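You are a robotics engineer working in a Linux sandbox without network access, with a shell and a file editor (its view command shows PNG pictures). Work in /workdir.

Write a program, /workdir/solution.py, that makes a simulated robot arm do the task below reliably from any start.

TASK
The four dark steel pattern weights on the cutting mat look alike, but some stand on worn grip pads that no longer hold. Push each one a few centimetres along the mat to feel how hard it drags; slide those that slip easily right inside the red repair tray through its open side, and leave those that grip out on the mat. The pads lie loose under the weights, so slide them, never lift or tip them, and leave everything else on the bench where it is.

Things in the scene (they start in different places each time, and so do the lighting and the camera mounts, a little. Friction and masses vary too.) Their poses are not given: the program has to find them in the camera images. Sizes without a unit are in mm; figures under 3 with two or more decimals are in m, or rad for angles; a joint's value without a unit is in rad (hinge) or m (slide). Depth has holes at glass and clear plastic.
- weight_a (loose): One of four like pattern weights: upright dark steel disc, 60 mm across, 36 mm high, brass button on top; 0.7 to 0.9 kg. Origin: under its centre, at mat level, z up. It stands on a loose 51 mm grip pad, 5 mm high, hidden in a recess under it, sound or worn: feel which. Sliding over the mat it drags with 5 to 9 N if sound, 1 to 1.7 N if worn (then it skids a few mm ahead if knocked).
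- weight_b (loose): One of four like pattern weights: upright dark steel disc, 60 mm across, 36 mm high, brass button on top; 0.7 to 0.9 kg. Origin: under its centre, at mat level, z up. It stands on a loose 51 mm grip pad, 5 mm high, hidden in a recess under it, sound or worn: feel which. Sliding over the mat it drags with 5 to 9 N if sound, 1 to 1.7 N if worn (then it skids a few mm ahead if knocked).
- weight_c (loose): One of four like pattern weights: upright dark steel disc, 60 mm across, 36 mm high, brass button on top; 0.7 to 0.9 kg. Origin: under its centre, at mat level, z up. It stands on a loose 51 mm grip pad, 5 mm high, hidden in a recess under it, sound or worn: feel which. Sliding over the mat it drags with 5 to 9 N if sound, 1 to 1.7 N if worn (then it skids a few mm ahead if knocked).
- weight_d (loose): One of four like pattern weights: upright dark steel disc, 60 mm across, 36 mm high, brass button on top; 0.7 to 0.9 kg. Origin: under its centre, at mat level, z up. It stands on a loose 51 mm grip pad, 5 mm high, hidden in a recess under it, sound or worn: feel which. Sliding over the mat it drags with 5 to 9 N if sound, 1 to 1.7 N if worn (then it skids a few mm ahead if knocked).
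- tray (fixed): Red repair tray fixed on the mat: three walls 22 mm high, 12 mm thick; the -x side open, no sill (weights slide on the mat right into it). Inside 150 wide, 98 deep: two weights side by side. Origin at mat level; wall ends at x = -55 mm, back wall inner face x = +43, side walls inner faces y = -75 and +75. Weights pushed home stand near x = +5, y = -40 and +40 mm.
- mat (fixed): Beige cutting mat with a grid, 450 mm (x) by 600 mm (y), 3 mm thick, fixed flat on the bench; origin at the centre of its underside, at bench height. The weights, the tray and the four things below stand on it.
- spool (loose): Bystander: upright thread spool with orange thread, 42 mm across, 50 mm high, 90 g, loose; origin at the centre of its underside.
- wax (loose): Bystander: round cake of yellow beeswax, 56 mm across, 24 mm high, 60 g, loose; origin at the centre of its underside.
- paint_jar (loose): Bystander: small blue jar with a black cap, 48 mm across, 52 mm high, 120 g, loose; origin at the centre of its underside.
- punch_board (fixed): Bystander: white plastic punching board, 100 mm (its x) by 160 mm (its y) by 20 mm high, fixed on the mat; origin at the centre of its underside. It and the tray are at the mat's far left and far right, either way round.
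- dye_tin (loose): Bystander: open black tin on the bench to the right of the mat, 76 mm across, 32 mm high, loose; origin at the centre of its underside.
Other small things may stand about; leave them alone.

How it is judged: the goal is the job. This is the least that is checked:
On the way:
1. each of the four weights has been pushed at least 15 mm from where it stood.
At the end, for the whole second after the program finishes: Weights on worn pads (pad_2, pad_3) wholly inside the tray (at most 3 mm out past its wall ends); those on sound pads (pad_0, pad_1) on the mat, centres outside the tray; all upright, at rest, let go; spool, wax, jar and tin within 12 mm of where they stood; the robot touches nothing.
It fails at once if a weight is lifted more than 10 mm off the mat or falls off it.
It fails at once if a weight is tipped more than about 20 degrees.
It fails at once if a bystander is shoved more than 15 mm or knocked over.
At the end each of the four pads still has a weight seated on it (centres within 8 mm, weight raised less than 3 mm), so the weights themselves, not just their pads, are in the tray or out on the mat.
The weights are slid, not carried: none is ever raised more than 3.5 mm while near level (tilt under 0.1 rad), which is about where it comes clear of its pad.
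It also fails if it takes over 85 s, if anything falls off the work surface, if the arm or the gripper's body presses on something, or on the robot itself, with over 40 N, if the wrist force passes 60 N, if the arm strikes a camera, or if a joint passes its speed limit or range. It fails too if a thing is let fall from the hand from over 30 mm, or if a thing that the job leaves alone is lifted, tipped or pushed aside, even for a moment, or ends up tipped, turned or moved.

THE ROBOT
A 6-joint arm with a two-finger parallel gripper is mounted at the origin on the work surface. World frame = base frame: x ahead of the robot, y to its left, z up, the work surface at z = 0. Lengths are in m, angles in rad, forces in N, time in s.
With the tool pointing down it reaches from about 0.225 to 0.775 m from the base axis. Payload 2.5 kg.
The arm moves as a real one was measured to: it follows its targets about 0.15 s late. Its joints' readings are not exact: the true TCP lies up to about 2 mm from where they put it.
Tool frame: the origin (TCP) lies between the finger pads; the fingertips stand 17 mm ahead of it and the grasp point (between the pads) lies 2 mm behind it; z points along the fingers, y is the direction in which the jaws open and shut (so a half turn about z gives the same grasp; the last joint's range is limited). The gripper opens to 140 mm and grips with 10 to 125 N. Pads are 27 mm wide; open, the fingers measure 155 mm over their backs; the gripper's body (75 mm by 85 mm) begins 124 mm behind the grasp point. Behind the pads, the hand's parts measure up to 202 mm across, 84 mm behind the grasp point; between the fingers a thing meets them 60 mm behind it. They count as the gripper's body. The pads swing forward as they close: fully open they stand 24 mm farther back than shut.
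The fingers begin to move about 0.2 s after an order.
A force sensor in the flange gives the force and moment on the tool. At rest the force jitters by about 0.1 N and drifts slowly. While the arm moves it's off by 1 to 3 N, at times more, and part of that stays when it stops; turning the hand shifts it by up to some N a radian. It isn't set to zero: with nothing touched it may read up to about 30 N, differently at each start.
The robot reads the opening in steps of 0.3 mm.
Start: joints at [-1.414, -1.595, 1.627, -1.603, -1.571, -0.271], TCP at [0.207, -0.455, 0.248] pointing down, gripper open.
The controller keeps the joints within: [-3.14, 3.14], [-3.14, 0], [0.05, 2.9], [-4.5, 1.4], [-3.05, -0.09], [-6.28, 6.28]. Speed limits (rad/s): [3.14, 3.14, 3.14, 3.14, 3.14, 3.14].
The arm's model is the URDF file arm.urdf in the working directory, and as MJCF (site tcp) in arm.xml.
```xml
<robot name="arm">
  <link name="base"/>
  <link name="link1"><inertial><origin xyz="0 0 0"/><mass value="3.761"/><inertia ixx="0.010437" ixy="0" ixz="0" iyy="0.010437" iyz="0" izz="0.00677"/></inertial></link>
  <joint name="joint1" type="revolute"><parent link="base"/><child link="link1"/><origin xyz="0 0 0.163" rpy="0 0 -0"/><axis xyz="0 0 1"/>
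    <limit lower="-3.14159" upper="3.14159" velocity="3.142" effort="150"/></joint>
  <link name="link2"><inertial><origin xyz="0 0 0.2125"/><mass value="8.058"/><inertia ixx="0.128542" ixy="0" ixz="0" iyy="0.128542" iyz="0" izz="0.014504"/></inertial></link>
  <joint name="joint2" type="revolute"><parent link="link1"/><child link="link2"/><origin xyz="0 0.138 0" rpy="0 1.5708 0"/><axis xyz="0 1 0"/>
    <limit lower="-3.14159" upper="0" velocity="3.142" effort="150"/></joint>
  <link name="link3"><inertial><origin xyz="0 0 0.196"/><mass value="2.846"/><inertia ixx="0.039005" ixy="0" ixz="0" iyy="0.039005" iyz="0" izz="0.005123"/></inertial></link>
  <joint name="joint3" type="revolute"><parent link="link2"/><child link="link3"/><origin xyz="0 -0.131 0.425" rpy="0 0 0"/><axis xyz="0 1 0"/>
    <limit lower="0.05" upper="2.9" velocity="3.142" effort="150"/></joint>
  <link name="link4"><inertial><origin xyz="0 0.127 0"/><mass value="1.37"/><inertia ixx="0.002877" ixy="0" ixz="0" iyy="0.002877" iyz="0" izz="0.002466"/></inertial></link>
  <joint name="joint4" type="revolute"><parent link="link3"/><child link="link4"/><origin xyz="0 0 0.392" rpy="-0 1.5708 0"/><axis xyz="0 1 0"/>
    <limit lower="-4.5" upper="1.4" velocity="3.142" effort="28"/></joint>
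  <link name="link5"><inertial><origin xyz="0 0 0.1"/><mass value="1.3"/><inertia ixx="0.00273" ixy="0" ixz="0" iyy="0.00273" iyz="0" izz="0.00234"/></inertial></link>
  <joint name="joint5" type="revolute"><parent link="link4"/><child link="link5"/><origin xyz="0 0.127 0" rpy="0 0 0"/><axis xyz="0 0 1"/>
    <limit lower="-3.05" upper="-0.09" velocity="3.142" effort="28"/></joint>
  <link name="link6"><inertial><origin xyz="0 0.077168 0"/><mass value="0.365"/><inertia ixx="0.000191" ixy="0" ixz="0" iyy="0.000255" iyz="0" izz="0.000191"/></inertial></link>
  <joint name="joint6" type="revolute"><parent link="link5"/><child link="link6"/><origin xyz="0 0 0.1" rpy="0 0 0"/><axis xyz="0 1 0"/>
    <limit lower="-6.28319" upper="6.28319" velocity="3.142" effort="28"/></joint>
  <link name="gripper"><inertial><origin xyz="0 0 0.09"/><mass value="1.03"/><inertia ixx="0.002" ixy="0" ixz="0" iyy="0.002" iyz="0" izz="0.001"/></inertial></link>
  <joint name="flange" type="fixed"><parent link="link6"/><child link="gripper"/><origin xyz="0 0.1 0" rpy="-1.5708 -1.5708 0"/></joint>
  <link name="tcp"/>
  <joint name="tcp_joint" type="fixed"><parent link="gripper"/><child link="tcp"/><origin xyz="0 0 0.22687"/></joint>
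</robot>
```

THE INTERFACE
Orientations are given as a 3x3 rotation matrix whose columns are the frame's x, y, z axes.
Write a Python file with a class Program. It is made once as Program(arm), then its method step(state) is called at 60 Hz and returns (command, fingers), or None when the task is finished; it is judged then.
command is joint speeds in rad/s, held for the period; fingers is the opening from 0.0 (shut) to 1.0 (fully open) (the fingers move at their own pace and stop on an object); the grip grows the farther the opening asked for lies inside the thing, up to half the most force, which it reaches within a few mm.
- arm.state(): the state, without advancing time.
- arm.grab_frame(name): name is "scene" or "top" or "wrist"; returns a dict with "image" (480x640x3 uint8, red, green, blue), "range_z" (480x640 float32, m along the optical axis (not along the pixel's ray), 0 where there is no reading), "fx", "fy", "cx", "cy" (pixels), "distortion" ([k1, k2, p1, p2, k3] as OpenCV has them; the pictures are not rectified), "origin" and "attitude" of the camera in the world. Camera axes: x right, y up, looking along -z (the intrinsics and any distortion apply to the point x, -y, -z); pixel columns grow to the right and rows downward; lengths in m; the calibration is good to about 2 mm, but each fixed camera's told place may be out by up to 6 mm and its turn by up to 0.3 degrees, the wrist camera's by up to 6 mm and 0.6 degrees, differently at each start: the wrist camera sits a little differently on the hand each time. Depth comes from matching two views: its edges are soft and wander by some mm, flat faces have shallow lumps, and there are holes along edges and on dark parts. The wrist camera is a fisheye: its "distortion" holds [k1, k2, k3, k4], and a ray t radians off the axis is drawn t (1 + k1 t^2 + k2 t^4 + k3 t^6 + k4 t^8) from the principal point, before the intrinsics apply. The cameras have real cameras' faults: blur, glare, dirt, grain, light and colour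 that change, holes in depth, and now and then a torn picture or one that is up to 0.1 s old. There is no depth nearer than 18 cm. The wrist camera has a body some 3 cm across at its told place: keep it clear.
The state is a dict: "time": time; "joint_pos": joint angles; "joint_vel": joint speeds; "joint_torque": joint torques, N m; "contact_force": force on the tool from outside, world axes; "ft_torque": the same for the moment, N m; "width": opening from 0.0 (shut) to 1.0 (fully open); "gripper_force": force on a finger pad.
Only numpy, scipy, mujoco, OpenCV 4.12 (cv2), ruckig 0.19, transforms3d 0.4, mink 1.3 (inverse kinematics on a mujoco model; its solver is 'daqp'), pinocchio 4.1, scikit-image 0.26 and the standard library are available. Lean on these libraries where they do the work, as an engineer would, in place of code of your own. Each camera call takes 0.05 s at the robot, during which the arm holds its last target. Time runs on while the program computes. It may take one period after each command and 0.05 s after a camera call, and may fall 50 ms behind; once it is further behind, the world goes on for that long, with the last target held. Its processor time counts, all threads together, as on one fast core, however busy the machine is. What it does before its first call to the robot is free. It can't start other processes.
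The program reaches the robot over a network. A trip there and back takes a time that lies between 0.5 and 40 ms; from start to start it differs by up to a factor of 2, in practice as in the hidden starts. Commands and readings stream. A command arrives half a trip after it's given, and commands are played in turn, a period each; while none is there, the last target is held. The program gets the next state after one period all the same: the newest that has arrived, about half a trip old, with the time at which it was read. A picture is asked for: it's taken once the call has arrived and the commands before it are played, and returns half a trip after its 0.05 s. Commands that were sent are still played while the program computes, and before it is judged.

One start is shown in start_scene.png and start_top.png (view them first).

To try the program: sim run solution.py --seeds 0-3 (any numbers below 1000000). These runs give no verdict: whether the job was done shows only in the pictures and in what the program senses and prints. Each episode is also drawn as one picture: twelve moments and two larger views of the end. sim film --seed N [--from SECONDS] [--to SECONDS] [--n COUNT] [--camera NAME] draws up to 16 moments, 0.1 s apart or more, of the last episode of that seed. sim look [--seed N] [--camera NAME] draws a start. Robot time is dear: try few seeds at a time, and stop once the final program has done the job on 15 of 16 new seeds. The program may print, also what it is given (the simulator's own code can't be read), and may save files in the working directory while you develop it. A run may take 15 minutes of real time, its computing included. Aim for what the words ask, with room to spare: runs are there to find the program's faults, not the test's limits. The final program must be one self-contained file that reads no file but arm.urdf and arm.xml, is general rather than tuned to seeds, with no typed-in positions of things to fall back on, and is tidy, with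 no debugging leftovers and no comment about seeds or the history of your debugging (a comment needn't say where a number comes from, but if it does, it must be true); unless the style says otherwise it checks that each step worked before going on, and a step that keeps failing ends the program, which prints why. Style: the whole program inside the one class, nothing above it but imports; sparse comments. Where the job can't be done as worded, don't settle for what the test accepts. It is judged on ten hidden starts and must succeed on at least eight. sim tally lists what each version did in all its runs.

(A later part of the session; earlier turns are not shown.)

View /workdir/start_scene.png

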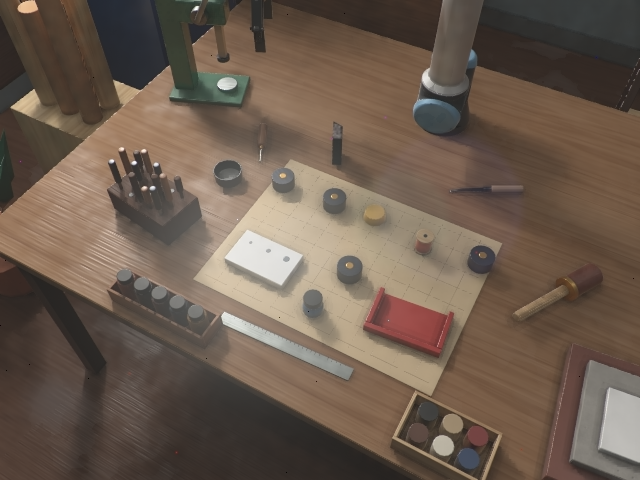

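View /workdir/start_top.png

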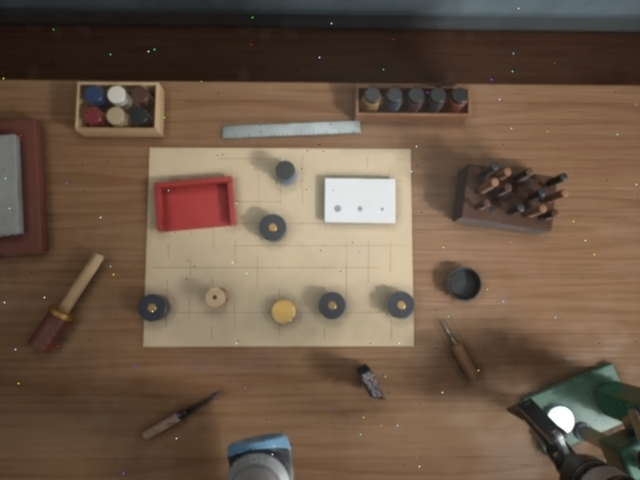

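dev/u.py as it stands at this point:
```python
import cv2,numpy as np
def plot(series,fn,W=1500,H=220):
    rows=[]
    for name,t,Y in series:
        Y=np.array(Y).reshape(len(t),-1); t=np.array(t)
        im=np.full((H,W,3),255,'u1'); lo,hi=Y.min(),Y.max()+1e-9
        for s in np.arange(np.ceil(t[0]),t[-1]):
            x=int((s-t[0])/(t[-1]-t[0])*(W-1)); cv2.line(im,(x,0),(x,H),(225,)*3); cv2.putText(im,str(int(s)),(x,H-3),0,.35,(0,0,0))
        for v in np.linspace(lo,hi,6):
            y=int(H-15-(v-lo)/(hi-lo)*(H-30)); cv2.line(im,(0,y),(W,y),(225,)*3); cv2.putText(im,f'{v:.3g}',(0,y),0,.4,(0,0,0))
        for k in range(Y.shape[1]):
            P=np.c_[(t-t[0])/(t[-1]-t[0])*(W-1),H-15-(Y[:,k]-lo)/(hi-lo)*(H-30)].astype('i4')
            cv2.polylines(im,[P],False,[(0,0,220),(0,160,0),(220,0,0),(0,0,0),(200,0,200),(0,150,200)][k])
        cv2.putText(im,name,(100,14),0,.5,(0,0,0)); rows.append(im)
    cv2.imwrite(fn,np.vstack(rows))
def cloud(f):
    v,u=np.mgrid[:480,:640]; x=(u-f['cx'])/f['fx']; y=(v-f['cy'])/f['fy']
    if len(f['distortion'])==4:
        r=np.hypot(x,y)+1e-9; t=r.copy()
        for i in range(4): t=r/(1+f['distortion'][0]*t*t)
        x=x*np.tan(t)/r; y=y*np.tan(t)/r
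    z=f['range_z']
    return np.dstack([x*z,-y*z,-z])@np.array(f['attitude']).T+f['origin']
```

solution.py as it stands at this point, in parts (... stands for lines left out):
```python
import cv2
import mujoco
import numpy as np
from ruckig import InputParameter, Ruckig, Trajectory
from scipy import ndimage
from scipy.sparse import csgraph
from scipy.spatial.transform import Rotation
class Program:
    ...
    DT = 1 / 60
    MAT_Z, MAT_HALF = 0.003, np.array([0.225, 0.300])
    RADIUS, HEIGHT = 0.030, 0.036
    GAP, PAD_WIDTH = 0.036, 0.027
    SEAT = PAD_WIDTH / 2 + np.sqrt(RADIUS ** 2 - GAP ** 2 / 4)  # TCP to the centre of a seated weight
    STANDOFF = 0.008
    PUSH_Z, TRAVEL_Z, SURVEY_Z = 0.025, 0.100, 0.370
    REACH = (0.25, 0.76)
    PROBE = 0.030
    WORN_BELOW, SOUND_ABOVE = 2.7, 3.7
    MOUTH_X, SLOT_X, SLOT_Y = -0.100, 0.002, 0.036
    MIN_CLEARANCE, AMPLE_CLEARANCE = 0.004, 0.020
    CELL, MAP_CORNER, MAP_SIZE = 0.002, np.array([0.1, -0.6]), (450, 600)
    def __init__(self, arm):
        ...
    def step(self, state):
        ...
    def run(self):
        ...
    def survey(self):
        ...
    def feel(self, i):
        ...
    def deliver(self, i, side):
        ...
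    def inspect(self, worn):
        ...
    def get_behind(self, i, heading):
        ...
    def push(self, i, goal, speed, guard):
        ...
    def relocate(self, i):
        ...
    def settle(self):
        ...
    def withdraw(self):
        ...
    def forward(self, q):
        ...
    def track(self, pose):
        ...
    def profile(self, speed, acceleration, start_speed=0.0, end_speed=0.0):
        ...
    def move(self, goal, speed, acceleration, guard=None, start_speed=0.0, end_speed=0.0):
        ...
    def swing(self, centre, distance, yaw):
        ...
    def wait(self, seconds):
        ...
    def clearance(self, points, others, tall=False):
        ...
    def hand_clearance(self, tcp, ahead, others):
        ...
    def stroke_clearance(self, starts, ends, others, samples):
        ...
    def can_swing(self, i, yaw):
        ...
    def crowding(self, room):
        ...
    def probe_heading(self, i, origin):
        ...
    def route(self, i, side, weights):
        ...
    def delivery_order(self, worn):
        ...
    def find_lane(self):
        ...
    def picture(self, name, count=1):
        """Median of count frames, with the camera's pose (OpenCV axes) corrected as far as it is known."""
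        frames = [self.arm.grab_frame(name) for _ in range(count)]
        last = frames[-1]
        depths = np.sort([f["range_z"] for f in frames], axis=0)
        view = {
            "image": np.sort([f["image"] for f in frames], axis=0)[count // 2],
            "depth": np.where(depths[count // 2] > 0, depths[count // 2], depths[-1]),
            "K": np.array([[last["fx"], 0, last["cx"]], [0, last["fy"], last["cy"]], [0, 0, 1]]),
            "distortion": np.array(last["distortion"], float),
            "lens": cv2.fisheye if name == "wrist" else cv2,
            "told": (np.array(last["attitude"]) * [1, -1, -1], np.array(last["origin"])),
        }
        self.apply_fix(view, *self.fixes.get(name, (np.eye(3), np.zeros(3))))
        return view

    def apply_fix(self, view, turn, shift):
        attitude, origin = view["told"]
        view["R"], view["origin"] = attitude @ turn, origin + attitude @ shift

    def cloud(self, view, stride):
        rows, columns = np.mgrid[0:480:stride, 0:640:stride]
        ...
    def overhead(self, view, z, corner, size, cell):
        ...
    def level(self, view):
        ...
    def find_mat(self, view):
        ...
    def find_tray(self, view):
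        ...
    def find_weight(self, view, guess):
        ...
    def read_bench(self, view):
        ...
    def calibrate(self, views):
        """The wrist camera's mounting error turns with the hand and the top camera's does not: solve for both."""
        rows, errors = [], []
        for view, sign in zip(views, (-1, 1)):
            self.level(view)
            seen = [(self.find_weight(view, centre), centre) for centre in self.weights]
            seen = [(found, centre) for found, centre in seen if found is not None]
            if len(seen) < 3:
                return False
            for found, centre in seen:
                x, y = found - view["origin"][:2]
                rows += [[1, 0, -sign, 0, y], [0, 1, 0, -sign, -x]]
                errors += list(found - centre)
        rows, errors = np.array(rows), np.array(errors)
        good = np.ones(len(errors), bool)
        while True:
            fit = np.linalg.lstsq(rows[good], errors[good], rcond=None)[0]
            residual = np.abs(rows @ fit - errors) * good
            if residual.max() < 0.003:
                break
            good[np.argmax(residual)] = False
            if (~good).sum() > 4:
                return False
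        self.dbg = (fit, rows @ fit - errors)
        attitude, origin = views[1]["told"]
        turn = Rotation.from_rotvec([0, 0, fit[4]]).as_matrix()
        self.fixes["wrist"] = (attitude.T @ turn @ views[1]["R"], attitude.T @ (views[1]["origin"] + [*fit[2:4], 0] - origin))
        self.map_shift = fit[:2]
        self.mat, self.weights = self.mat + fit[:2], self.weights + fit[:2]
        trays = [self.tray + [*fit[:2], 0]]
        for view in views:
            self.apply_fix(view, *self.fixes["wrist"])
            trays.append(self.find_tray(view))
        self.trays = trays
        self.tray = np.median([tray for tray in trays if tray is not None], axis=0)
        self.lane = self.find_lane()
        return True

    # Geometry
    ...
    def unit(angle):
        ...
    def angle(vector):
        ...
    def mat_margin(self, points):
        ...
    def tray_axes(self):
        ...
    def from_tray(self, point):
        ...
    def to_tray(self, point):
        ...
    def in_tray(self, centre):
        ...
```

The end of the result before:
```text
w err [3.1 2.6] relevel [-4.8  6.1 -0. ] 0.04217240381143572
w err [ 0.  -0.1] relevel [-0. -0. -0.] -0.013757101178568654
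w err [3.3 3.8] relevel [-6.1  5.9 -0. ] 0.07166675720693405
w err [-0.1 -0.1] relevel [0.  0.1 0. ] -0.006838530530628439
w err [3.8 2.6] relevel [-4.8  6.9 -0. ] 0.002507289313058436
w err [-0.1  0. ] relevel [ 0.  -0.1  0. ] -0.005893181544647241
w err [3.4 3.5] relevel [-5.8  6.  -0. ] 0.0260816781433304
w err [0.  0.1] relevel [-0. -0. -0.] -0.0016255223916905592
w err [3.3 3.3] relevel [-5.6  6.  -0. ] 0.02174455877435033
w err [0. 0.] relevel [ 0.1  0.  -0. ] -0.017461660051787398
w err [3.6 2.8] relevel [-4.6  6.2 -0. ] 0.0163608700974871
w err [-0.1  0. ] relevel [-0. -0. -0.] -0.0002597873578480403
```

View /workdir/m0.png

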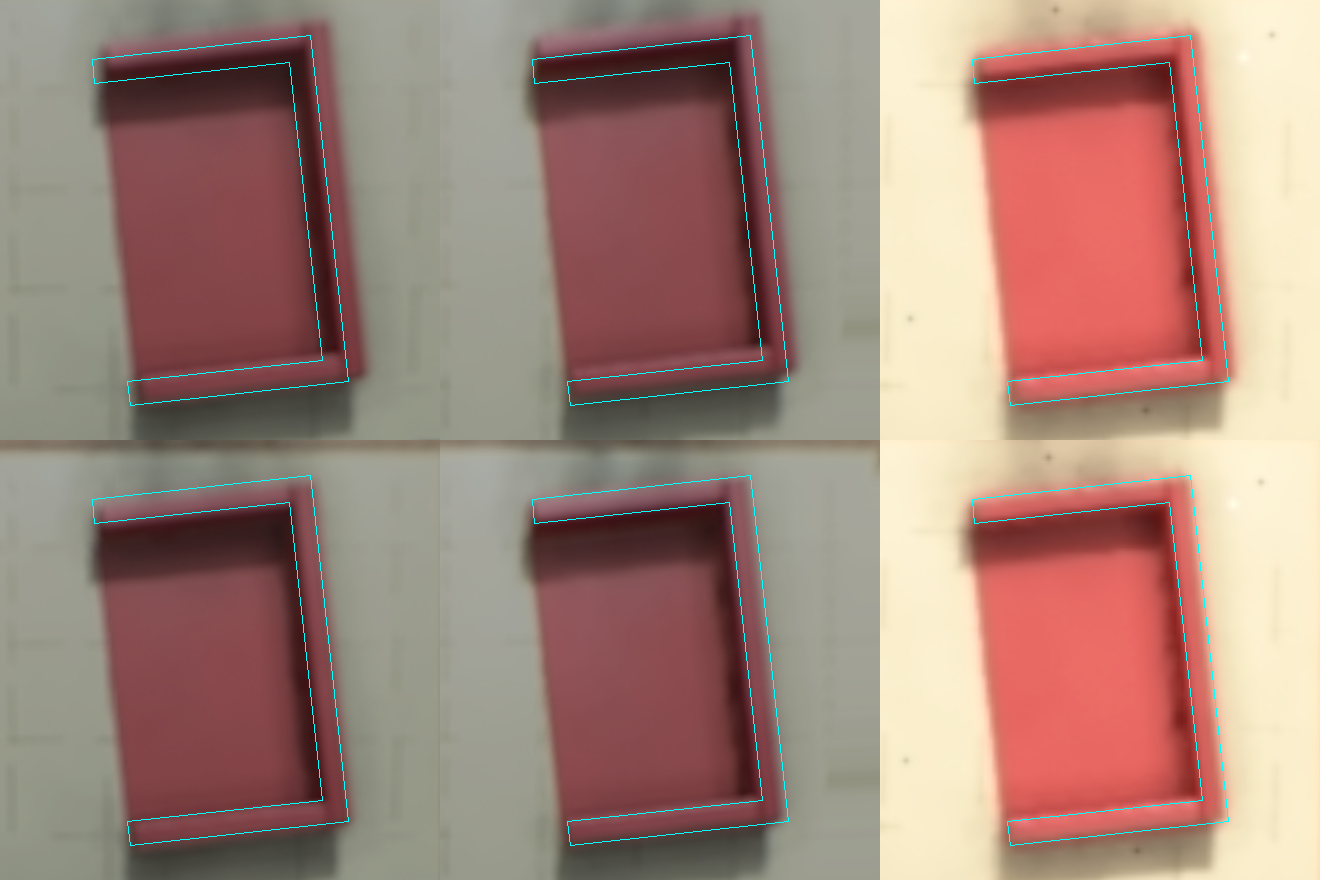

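```bash
cd /workdir; python - <<'E'
s=open('solution.py').read()
a=s.index('        attitude, origin = views[1]["told"]'); b=s.index('        self.trays = trays')
s=s[:a]+'''        self.map_shift = fit[:2]
        self.mat, self.weights = self.mat + fit[:2], self.weights + fit[:2]
        trays, turns, shifts = [self.tray + [*fit[:2], 0]], [], []
        for view, sign in zip(views, (-1, 1)):
            view["R"] = Rotation.from_rotvec([0, 0, fit[4]]).as_matrix() @ view["R"]
            view["origin"] = view["origin"] + [*(sign * fit[2:4]), 0]
            attitude, origin = view["told"]
            turns.append(attitude.T @ view["R"])
            shifts.append(attitude.T @ (view["origin"] - origin))
            trays.append(self.find_tray(view))
        self.fixes["wrist"] = (Rotation.from_matrix(turns).mean().as_matrix(), np.mean(shifts, axis=0))
'''+s[b:]
s=s.replace('''        self.apply_fix(view, *self.fixes.get(name, (np.eye(3), np.zeros(3))))
        return view

    def apply_fix(self, view, turn, shift):
        attitude, origin = view["told"]
        view["R"], view["origin"] = attitude @ turn, origin + attitude @ shift
''','''        attitude, origin = view["told"]
        turn, shift = self.fixes.get(name, (np.eye(3), np.zeros(3)))
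        view["R"], view["origin"] = attitude @ turn, origin + attitude @ shift
        return view
''')
open('solution.py','w').write(s)
E
python dev/off.py | grep array
cat > dev/tail.py <<'E'


import pickle, time
Base = Program
class Program(Base):
    def __init__(s, arm):
        s.log=[]; s.fr=[]; s.real=arm; s.looks=[]
        class A:
            def grab_frame(_, n):
                f=arm.grab_frame(n); s.fr.append(dict(f,name=n,t=s.state['time'],range_z=f['range_z'] if len(s.fr)<9 else None)); return f
        super().__init__(A())
    def relocate(s,i):
        g=s.weights[i].copy(); yield from super().relocate(i)
        d=s.weights[i]-g; u=s.unit(s.pose[3])
        print(f"  t={s.state['time']:.1f} w{i} at {np.round(s.weights[i]*1e3)} yaw {s.pose[3]:.2f} err along {d@u*1e3:.1f} lat {d@[-u[1],u[0]]*1e3:.1f} score {s.last_score:.2f} width {s.state['width']*140:.1f}")
        s.looks.append((len(s.fr)-1,s.weights[i].copy()))
    def step(s, st):
        r=super().step(st); s.log.append((st,s.pose.copy(),getattr(s,'zero',np.zeros(3))))
        if r is None:
            pickle.dump((s.fr,s.log,s.looks,s.fixes),open(f'data/run_{int(time.time()*1000)}.pkl','wb'))
        return r
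E
cat > dev/go.sh <<'E'
cd /workdir; cat solution.py dev/tail.py > dev/logged.py; sim run dev/logged.py --seeds $1
E
time sh dev/go.sh 0-1
```

```text
[array([ 682.7, -195.6,   31.9]), array([ 682.4, -196. ,   30.3]), array([ 682.1, -195.9,   35.1])]
[array([ 675.5,  185.1, -157.8]), array([ 676.4,  185.2, -158.7]), array([ 675.8,  185.9, -155.6])]
[array([ 681. , -195.1,  -83.1]), array([ 680.4, -197. ,  -90.7]), array([ 680. , -197.7,  -84.9])]
[array([ 690.4,  191.3, -170.7]), array([ 690.6,  190.6, -170.2]), array([ 690.4,  191.1, -170.2])]
[array([679.9, 187. , -48.3]), array([680.5, 187. , -48. ]), array([680.1, 187.2, -43.9])]
[array([ 686.4, -182.2, -108.8]), array([ 686.5, -184.6, -109.3]), array([ 685.9, -184.6, -107.7])]
seed 0: ran (70.07 s, 0.93 s of it while the program computed)
  peaks (forces smoothed over 0.04 s; joint_speed as a share of its limit): {'wrist_N': 4.93, 'joint_speed': 0.75}
  printed:
      t=8.4 w0 at [ 461. -247.] yaw 1.83 err along 1.5 lat 1.7 score 0.40 width 36.0
      t=10.6 w0 at [ 451. -217.] yaw 1.83 err along 1.5 lat 1.7 score 0.41 width 36.0
    Weight 0: pushed 32 mm, drag 2.8 N.
      t=12.0 w0 at [ 455. -218.] yaw 2.97 err along -3.5 lat -0.1 score 0.33 width 36.0
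      t=14.1 w0 at [ 427. -211.] yaw 2.97 err along -1.8 lat -1.3 score 0.37 width 36.0
    Weight 0: pushed 28 mm, drag 2.1 N.
      t=17.1 w1 at [451.  -6.] yaw 2.97 err along -0.4 lat -0.6 score 0.40 width 36.0
      t=19.3 w1 at [424.  -0.] yaw 2.97 err along -2.4 lat -0.9 score 0.40 width 36.0
    Weight 1: pushed 28 mm, drag 3.4 N.
      t=20.4 w1 at [421.  -0.] yaw 2.44 err along 2.3 lat 1.9 score 0.34 width 36.0
      t=22.6 w1 at [397.  19.] yaw 2.44 err along 0.7 lat -0.1 score 0.34 width 36.0
    Weight 1: pushed 31 mm, drag 3.7 N.
      t=23.9 w1 at [396.  20.] yaw 1.48 err along 0.4 lat 1.0 score 0.34 width 36.0
      t=26.1 w1 at [396.  50.] yaw 1.48 err along 0.3 lat 2.5 score 0.36 width 36.0
    Weight 1: pushed 30 mm, drag 5.0 N.
      t=29.0 w2 at [434. 137.] yaw 2.36 err along 1.4 lat 0.7 score 0.38 width 36.0
      t=31.2 w2 at [413. 159.] yaw 2.36 err along 0.7 lat 0.0 score 0.38 width 36.0
    Weight 2: pushed 31 mm, drag 2.4 N.
      t=35.5 w3 at [443. 282.] yaw -1.22 err along -3.2 lat -1.5 score 0.34 width 36.0
      t=37.6 w3 at [453. 256.] yaw -1.22 err along -2.3 lat 0.9 score 0.37 width 36.0
    Weight 3: pushed 28 mm, drag 5.6 N.
      t=41.8 w0 at [ 426. -210.] yaw -0.18 err along -1.2 lat 0.8 score 0.34 width 36.0
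      t=44.0 w0 at [ 505. -223.] yaw -0.18 err along -1.4 lat 2.3 score 0.36 width 36.0
      t=45.7 w0 at [ 503. -223.] yaw 1.42 err along -0.8 lat 1.9 score 0.32 width 36.0
      t=51.0 w0 at [575. 244.] yaw 1.42 err along 1.1 lat 2.7 score 0.41 width 36.0
      t=52.7 w0 at [577. 244.] yaw -0.20 err along 1.9 lat 0.9 score 0.41 width 36.0
      t=55.9 w0 at [692. 222.] yaw -0.20 err along -1.1 lat 2.8 score 0.31 width 36.0
    Weight 0: in the tray at (1, 39) mm.
      t=59.1 w2 at [413. 159.] yaw 0.08 err along 0.5 lat 0.5 score 0.35 width 36.0
      t=61.9 w2 at [562. 174.] yaw 0.08 err along -1.3 lat 2.6 score 0.37 width 36.0
      t=62.9 w2 at [563. 173.] yaw -0.21 err along 1.1 lat -0.3 score 0.41 width 36.0
      t=66.0 w2 at [676. 143.] yaw -0.21 err along -1.7 lat -6.5 score 0.19 width 36.0
    Weight 2: in the tray at (0, -42) mm.
    Weight 0: not visible in the last look.
    Done: 2 worn weights in the tray, 2 left on the mat.
seed 1: ran (67.41 s, 1.0 s of it while the program computed)
  peaks (forces smoothed over 0.04 s; joint_speed as a share of its limit): {'wrist_N': 6.36, 'joint_speed': 0.74}
  printed:
      t=8.2 w0 at [ 431. -252.] yaw 0.70 err along -1.0 lat -1.1 score 0.31 width 36.0
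      t=10.3 w0 at [ 453. -235.] yaw 0.70 err along -2.1 lat -0.9 score 0.29 width 36.0
    Weight 0: pushed 28 mm, drag 6.5 N.
      t=13.5 w1 at [630.  -1.] yaw 0.87 err along -0.8 lat -1.3 score 0.30 width 36.0
      t=15.6 w1 at [650.  21.] yaw 0.87 err along -1.1 lat -1.0 score 0.29 width 36.0
    Weight 1: pushed 29 mm, drag 2.3 N.
      t=18.7 w2 at [440. 129.] yaw 1.05 err along 0.1 lat -1.1 score 0.29 width 36.0
      t=20.9 w2 at [455. 154.] yaw 1.05 err along -1.3 lat -0.8 score 0.29 width 36.0
    Weight 2: pushed 29 mm, drag 3.2 N.
      t=22.6 w2 at [456. 155.] yaw 2.71 err along -0.3 lat -1.8 score 0.36 width 36.0
      t=24.8 w2 at [431. 168.] yaw 2.71 err along -1.8 lat -0.8 score 0.35 width 36.0
    Weight 2: pushed 28 mm, drag 2.6 N.
      t=27.6 w3 at [457. 262.] yaw 3.05 err along -1.3 lat -2.6 score 0.39 width 36.0
      t=29.7 w3 at [430. 265.] yaw 3.05 err along -2.4 lat -0.7 score 0.36 width 36.0
    Weight 3: pushed 28 mm, drag 4.1 N.
      t=35.4 w1 at [650.  23.] yaw -2.15 err along -1.9 lat -0.7 score 0.35 width 36.0
      t=38.3 w1 at [ 556. -123.] yaw -2.15 err along -2.1 lat 0.4 score 0.28 width 36.0
      t=39.6 w1 at [ 555. -124.] yaw -1.38 err along 0.2 lat -1.6 score 0.25 width 36.0
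      t=42.2 w1 at [ 581. -252.] yaw -1.38 err along -1.0 lat 0.2 score 0.34 width 36.0
      t=43.9 w1 at [ 581. -252.] yaw 0.18 err along -0.1 lat -0.5 score 0.42 width 36.0
      t=47.0 w1 at [ 696. -232.] yaw 0.18 err along -0.2 lat -1.0 score 0.24 width 36.0
    Weight 1: in the tray at (2, -37) mm.
      t=50.6 w2 at [430. 167.] yaw -0.23 err along -1.3 lat -0.8 score 0.29 width 36.0
      t=52.9 w2 at [504. 151.] yaw -0.23 err along -1.1 lat 0.3 score 0.29 width 36.0
      t=54.3 w2 at [504. 151.] yaw -1.38 err along -0.4 lat 0.6 score 0.33 width 36.0
      t=58.6 w2 at [ 568. -181.] yaw -1.38 err along -1.4 lat 0.8 score 0.32 width 36.0
      t=60.2 w2 at [ 568. -181.] yaw 0.17 err along -0.1 lat -0.5 score 0.40 width 36.0
      t=63.3 w2 at [ 683. -161.] yaw 0.17 err along 0.0 lat 0.0 score 0.37 width 36.0
    Weight 2: in the tray at (2, 36) mm.
    Done: 2 worn weights in the tray, 2 left on the mat.
seed 0 drawn, picture: /workdir/pics/film_10_0.png
seed 1 drawn, picture: /workdir/pics/film_10_1.png
2 run

real	1m16.520s
user	0m0.028s
sys	0m0.008s
```

```bash
cd /workdir; cat > dev/v4.py <<'E'
import sys,pickle,glob,cv2,numpy as np
from u import *
fn=sorted(glob.glob('data/run_*'))[int(sys.argv[1])]; t0,t1=float(sys.argv[2]),float(sys.argv[3])
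fr,log,looks,fx=pickle.load(open(fn,'rb'))
log=[l for l in log if t0<l[0]['time']<t1]
t=[l[0]['time'] for l in log]; P=np.array([l[1] for l in log]); F=np.array([l[0]['contact_force']-l[2] for l in log]); M=np.array([l[0]['ft_torque'] for l in log])
c,s=np.cos(P[:,3]),np.sin(P[:,3]); low=(P[:,2]<.026)[:,None]
loc=lambda F: np.c_[F[:,0]*c+F[:,1]*s,-F[:,0]*s+F[:,1]*c,F[:,2]]
V=np.gradient(P[:,:3],axis=0)*60
plot([('F along/lat/z',t,np.clip(loc(F)*low,-9,4)),('M',t,loc(M)),('v',t,np.clip(loc(V),-.14,.14))],'m0.png',W=1800,H=330)
ims=[cv2.resize(fr[i]['image'][...,::-1],None,fx=.5,fy=.5) for i,_ in looks]
while len(ims)%6: ims.append(ims[0]*0)
cv2.imwrite('m1.png',np.vstack([np.hstack(ims[i:i+6]) for i in range(0,len(ims),6)]))
E
python dev/v4.py 0 7 46
```

View /workdir/m0.png

View /workdir/m1.png

View /workdir/pics/film_10_0.png

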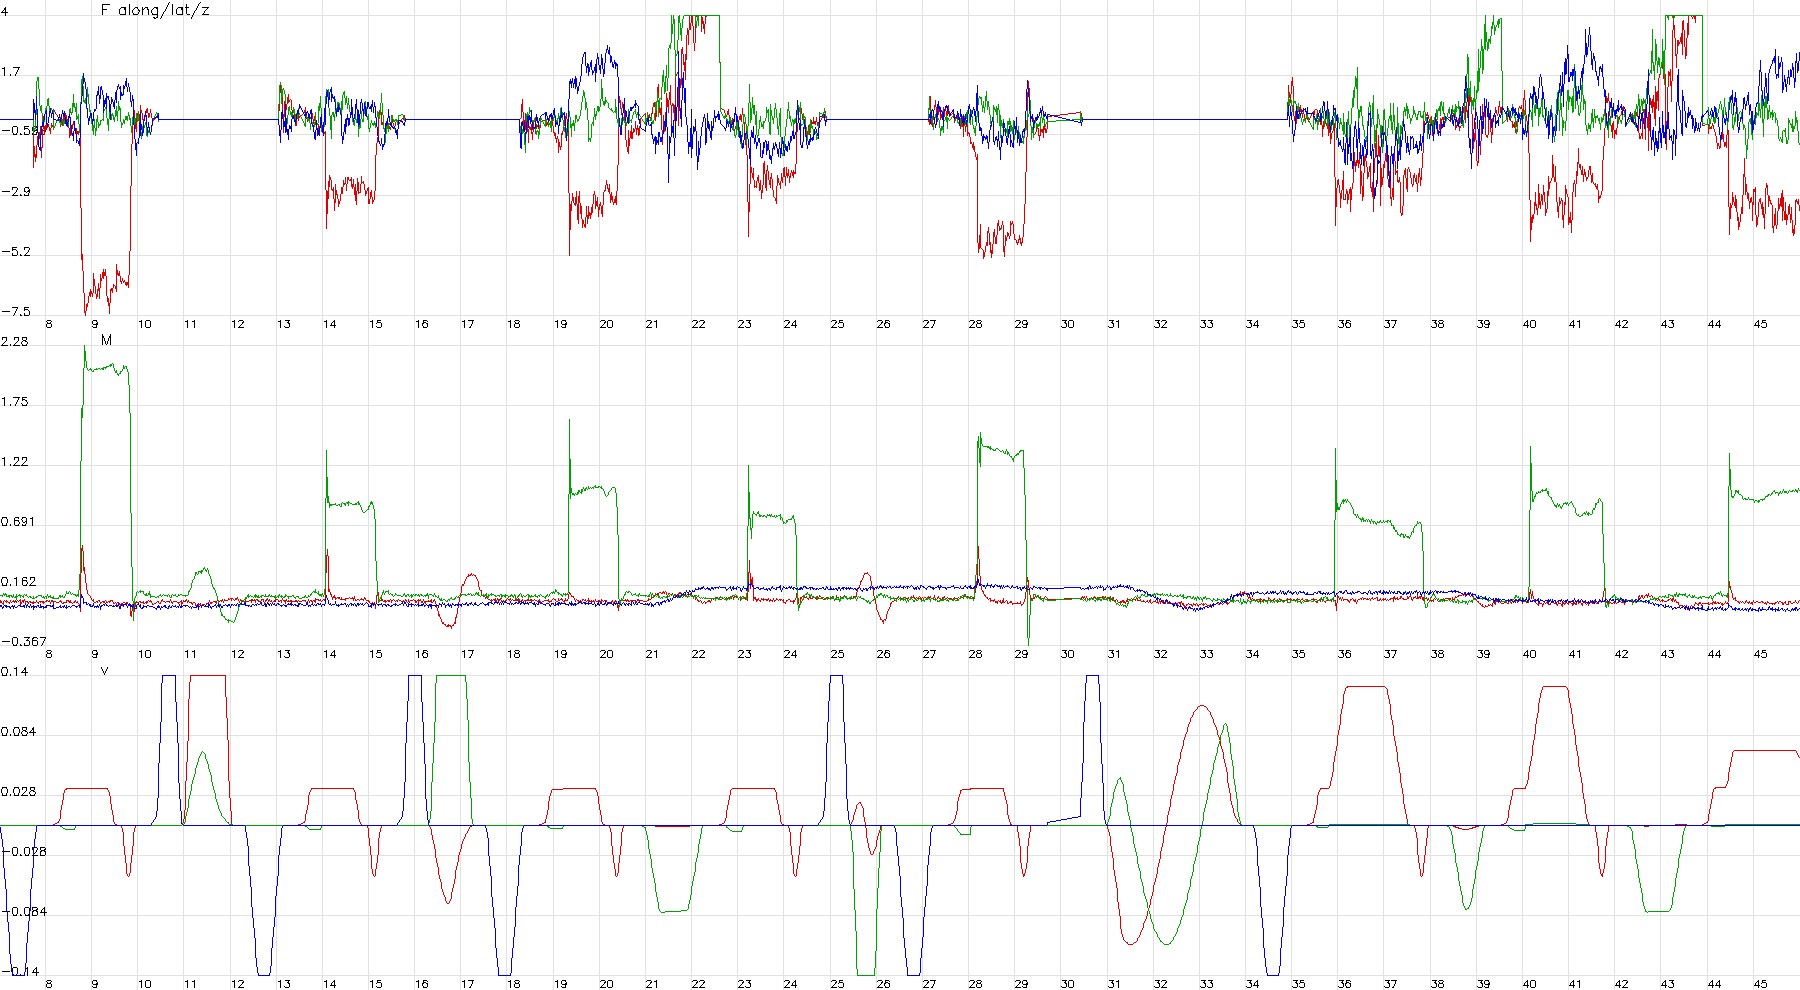

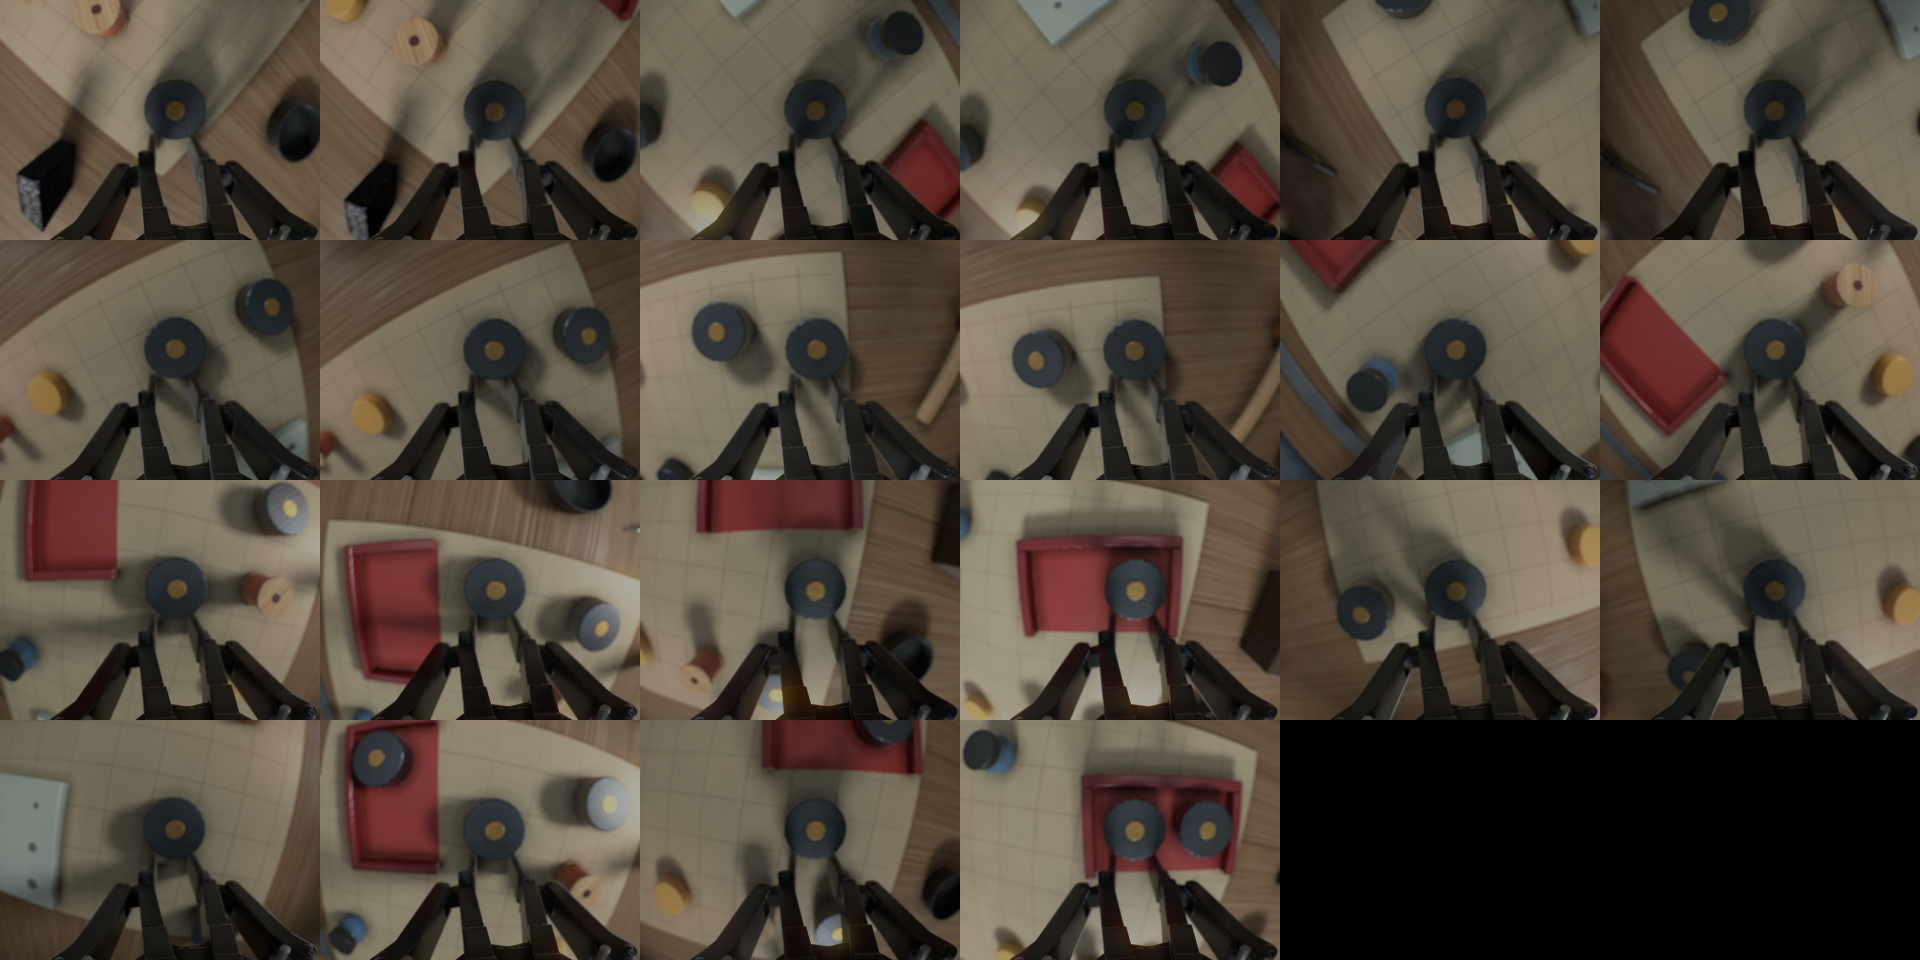

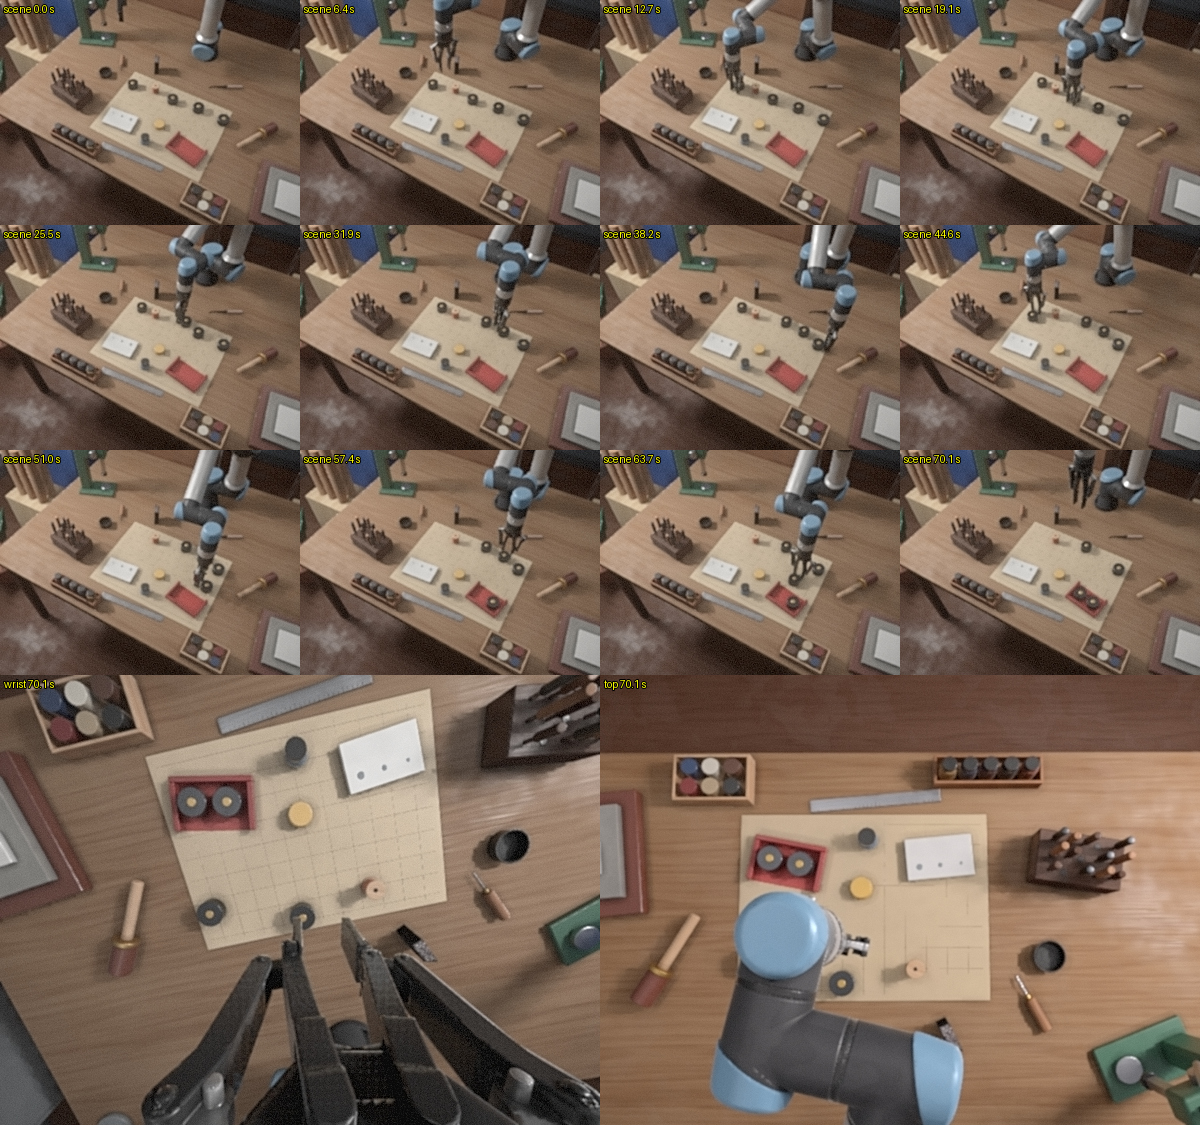

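```bash
cd /workdir; cat > dev/v5.py <<'E'
import sys,pickle,glob,cv2,numpy as np
from u import *
from scipy import ndimage
np.set_printoptions(precision=3,suppress=True,linewidth=200)
for fn in sorted(glob.glob('data/run_*'))[int(sys.argv[1]):]:
    fr,log,looks,fx=pickle.load(open(fn,'rb')); print(fn)
    t=np.array([l[0]['time'] for l in log]); P=np.array([l[1] for l in log]); F=np.array([l[0]['contact_force'] for l in log]); M=np.array([l[0]['ft_torque'] for l in log]); G=np.array([l[0]['gripper_force'] for l in log]);W=np.array([l[0]['width'] for l in log])
    c,s=np.cos(P[:,3]),np.sin(P[:,3])
    loc=lambda F: np.c_[F[:,0]*c+F[:,1]*s,-F[:,0]*s+F[:,1]*c,F[:,2]]
    F=loc(F);M=loc(M)
    lab,n=ndimage.label((M[:,1]-np.median(M[:,1])>.25)&(P[:,2]<.05))
    for k in range(1,n+1):
        ii=np.nonzero(lab==k)[0]
        if len(ii)<30: continue
        b=np.r_[ii[0]-35:ii[0]-8]; m=ii[12:-8]
        f=F[m].mean(0)-F[b].mean(0); mm=M[m].mean(0)-M[b].mean(0)
        print(f't={t[ii[0]]:.1f} yaw {P[ii[0],3]:.2f} F',f,'M',mm,'lever %.3f'%(-mm[1]/f[0]),'grip %.2f'%G[m].mean(),'w %.1f'%(W[m].mean()*140))
E
python dev/v5.py 0; python dev/v4.py 1 14 26
```

View /workdir/m0.png

```text
data/run_1799218392792.pkl
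t=8.8 yaw 0.70 F [-6.275  0.06   0.746] M [-0.     1.998  0.007] lever 0.318 grip 3.16 w 36.0
t=14.1 yaw 0.87 F [-2.653  0.322  0.271] M [0.017 0.79  0.004] lever 0.298 grip 1.22 w 36.0
t=19.4 yaw 1.05 F [-2.878  0.349  2.085] M [-0.007  0.921  0.003] lever 0.320 grip 1.64 w 36.0
t=23.2 yaw 2.71 F [-2.36   0.107 -0.922] M [-0.02   0.708  0.001] lever 0.300 grip 1.42 w 36.0
t=28.2 yaw 3.05 F [-4.309 -0.118 -0.795] M [-0.036  1.292  0.009] lever 0.300 grip 2.70 w 36.0
t=36.0 yaw -2.15 F [-2.238 -0.035 -1.33 ] M [0.016 0.68  0.004] lever 0.304 grip 1.00 w 36.0
t=40.2 yaw -1.38 F [-2.767  0.195  1.167] M [-0.014  0.832 -0.006] lever 0.301 grip 1.35 w 36.0
t=44.5 yaw 0.18 F [-2.917 -0.16   1.32 ] M [ 0.006  0.883 -0.009] lever 0.303 grip 1.43 w 36.0
t=51.2 yaw -0.23 F [-3.007  0.062  0.891] M [-0.01   0.887  0.001] lever 0.295 grip 1.45 w 36.0
t=54.9 yaw -1.38 F [-2.971  0.284  2.428] M [-0.044  0.917 -0.   ] lever 0.309 grip 2.60 w 36.0
t=60.8 yaw 0.17 F [-2.372 -0.123  1.439] M [-0.007  0.897 -0.003] lever 0.378 grip 1.36 w 36.0
data/run_1799218393793.pkl
t=8.9 yaw 1.83 F [-2.37  -0.175  0.262] M [ 0.024  0.745 -0.001] lever 0.314 grip 1.26 w 36.0
t=12.5 yaw 2.97 F [-1.574 -0.053 -0.746] M [-0.006  0.618  0.003] lever 0.392 grip 0.96 w 36.0
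t=17.7 yaw 2.97 F [-3.377  0.096 -1.587] M [0.048 1.157 0.009] lever 0.342 grip 1.79 w 36.0
t=21.0 yaw 2.44 F [-3.38  -0.23  -1.149] M [-0.017  1.212  0.003] lever 0.359 grip 1.92 w 36.0
t=24.5 yaw 1.48 F [-4.56   0.34   0.002] M [-0.039  1.416 -0.004] lever 0.311 grip 2.18 w 36.0
t=29.6 yaw 2.36 F [-2.198 -0.281 -1.253] M [-0.016  0.645  0.004] lever 0.294 grip 1.18 w 36.0
t=36.1 yaw -1.22 F [-5.162  0.283 -0.254] M [0.001 1.606 0.   ] lever 0.311 grip 2.24 w 36.0
t=42.3 yaw -0.18 F [-2.625  0.068  2.293] M [-0.007  0.862  0.003] lever 0.328 grip 1.71 w 36.0
t=46.2 yaw 1.42 F [-2.338 -0.475  0.309] M [-0.006  0.752  0.007] lever 0.321 grip 1.24 w 36.0
t=53.3 yaw -0.20 F [-2.873  0.12   1.257] M [-0.005  0.843  0.003] lever 0.293 grip 1.38 w 36.0
t=59.7 yaw 0.08 F [-2.504  0.019  2.111] M [-0.003  0.886 -0.002] lever 0.354 grip 1.74 w 36.0
t=63.5 yaw -0.21 F [-2.815  0.15   1.785] M [-0.011  0.826 -0.   ] lever 0.294 grip 1.61 w 36.0
```

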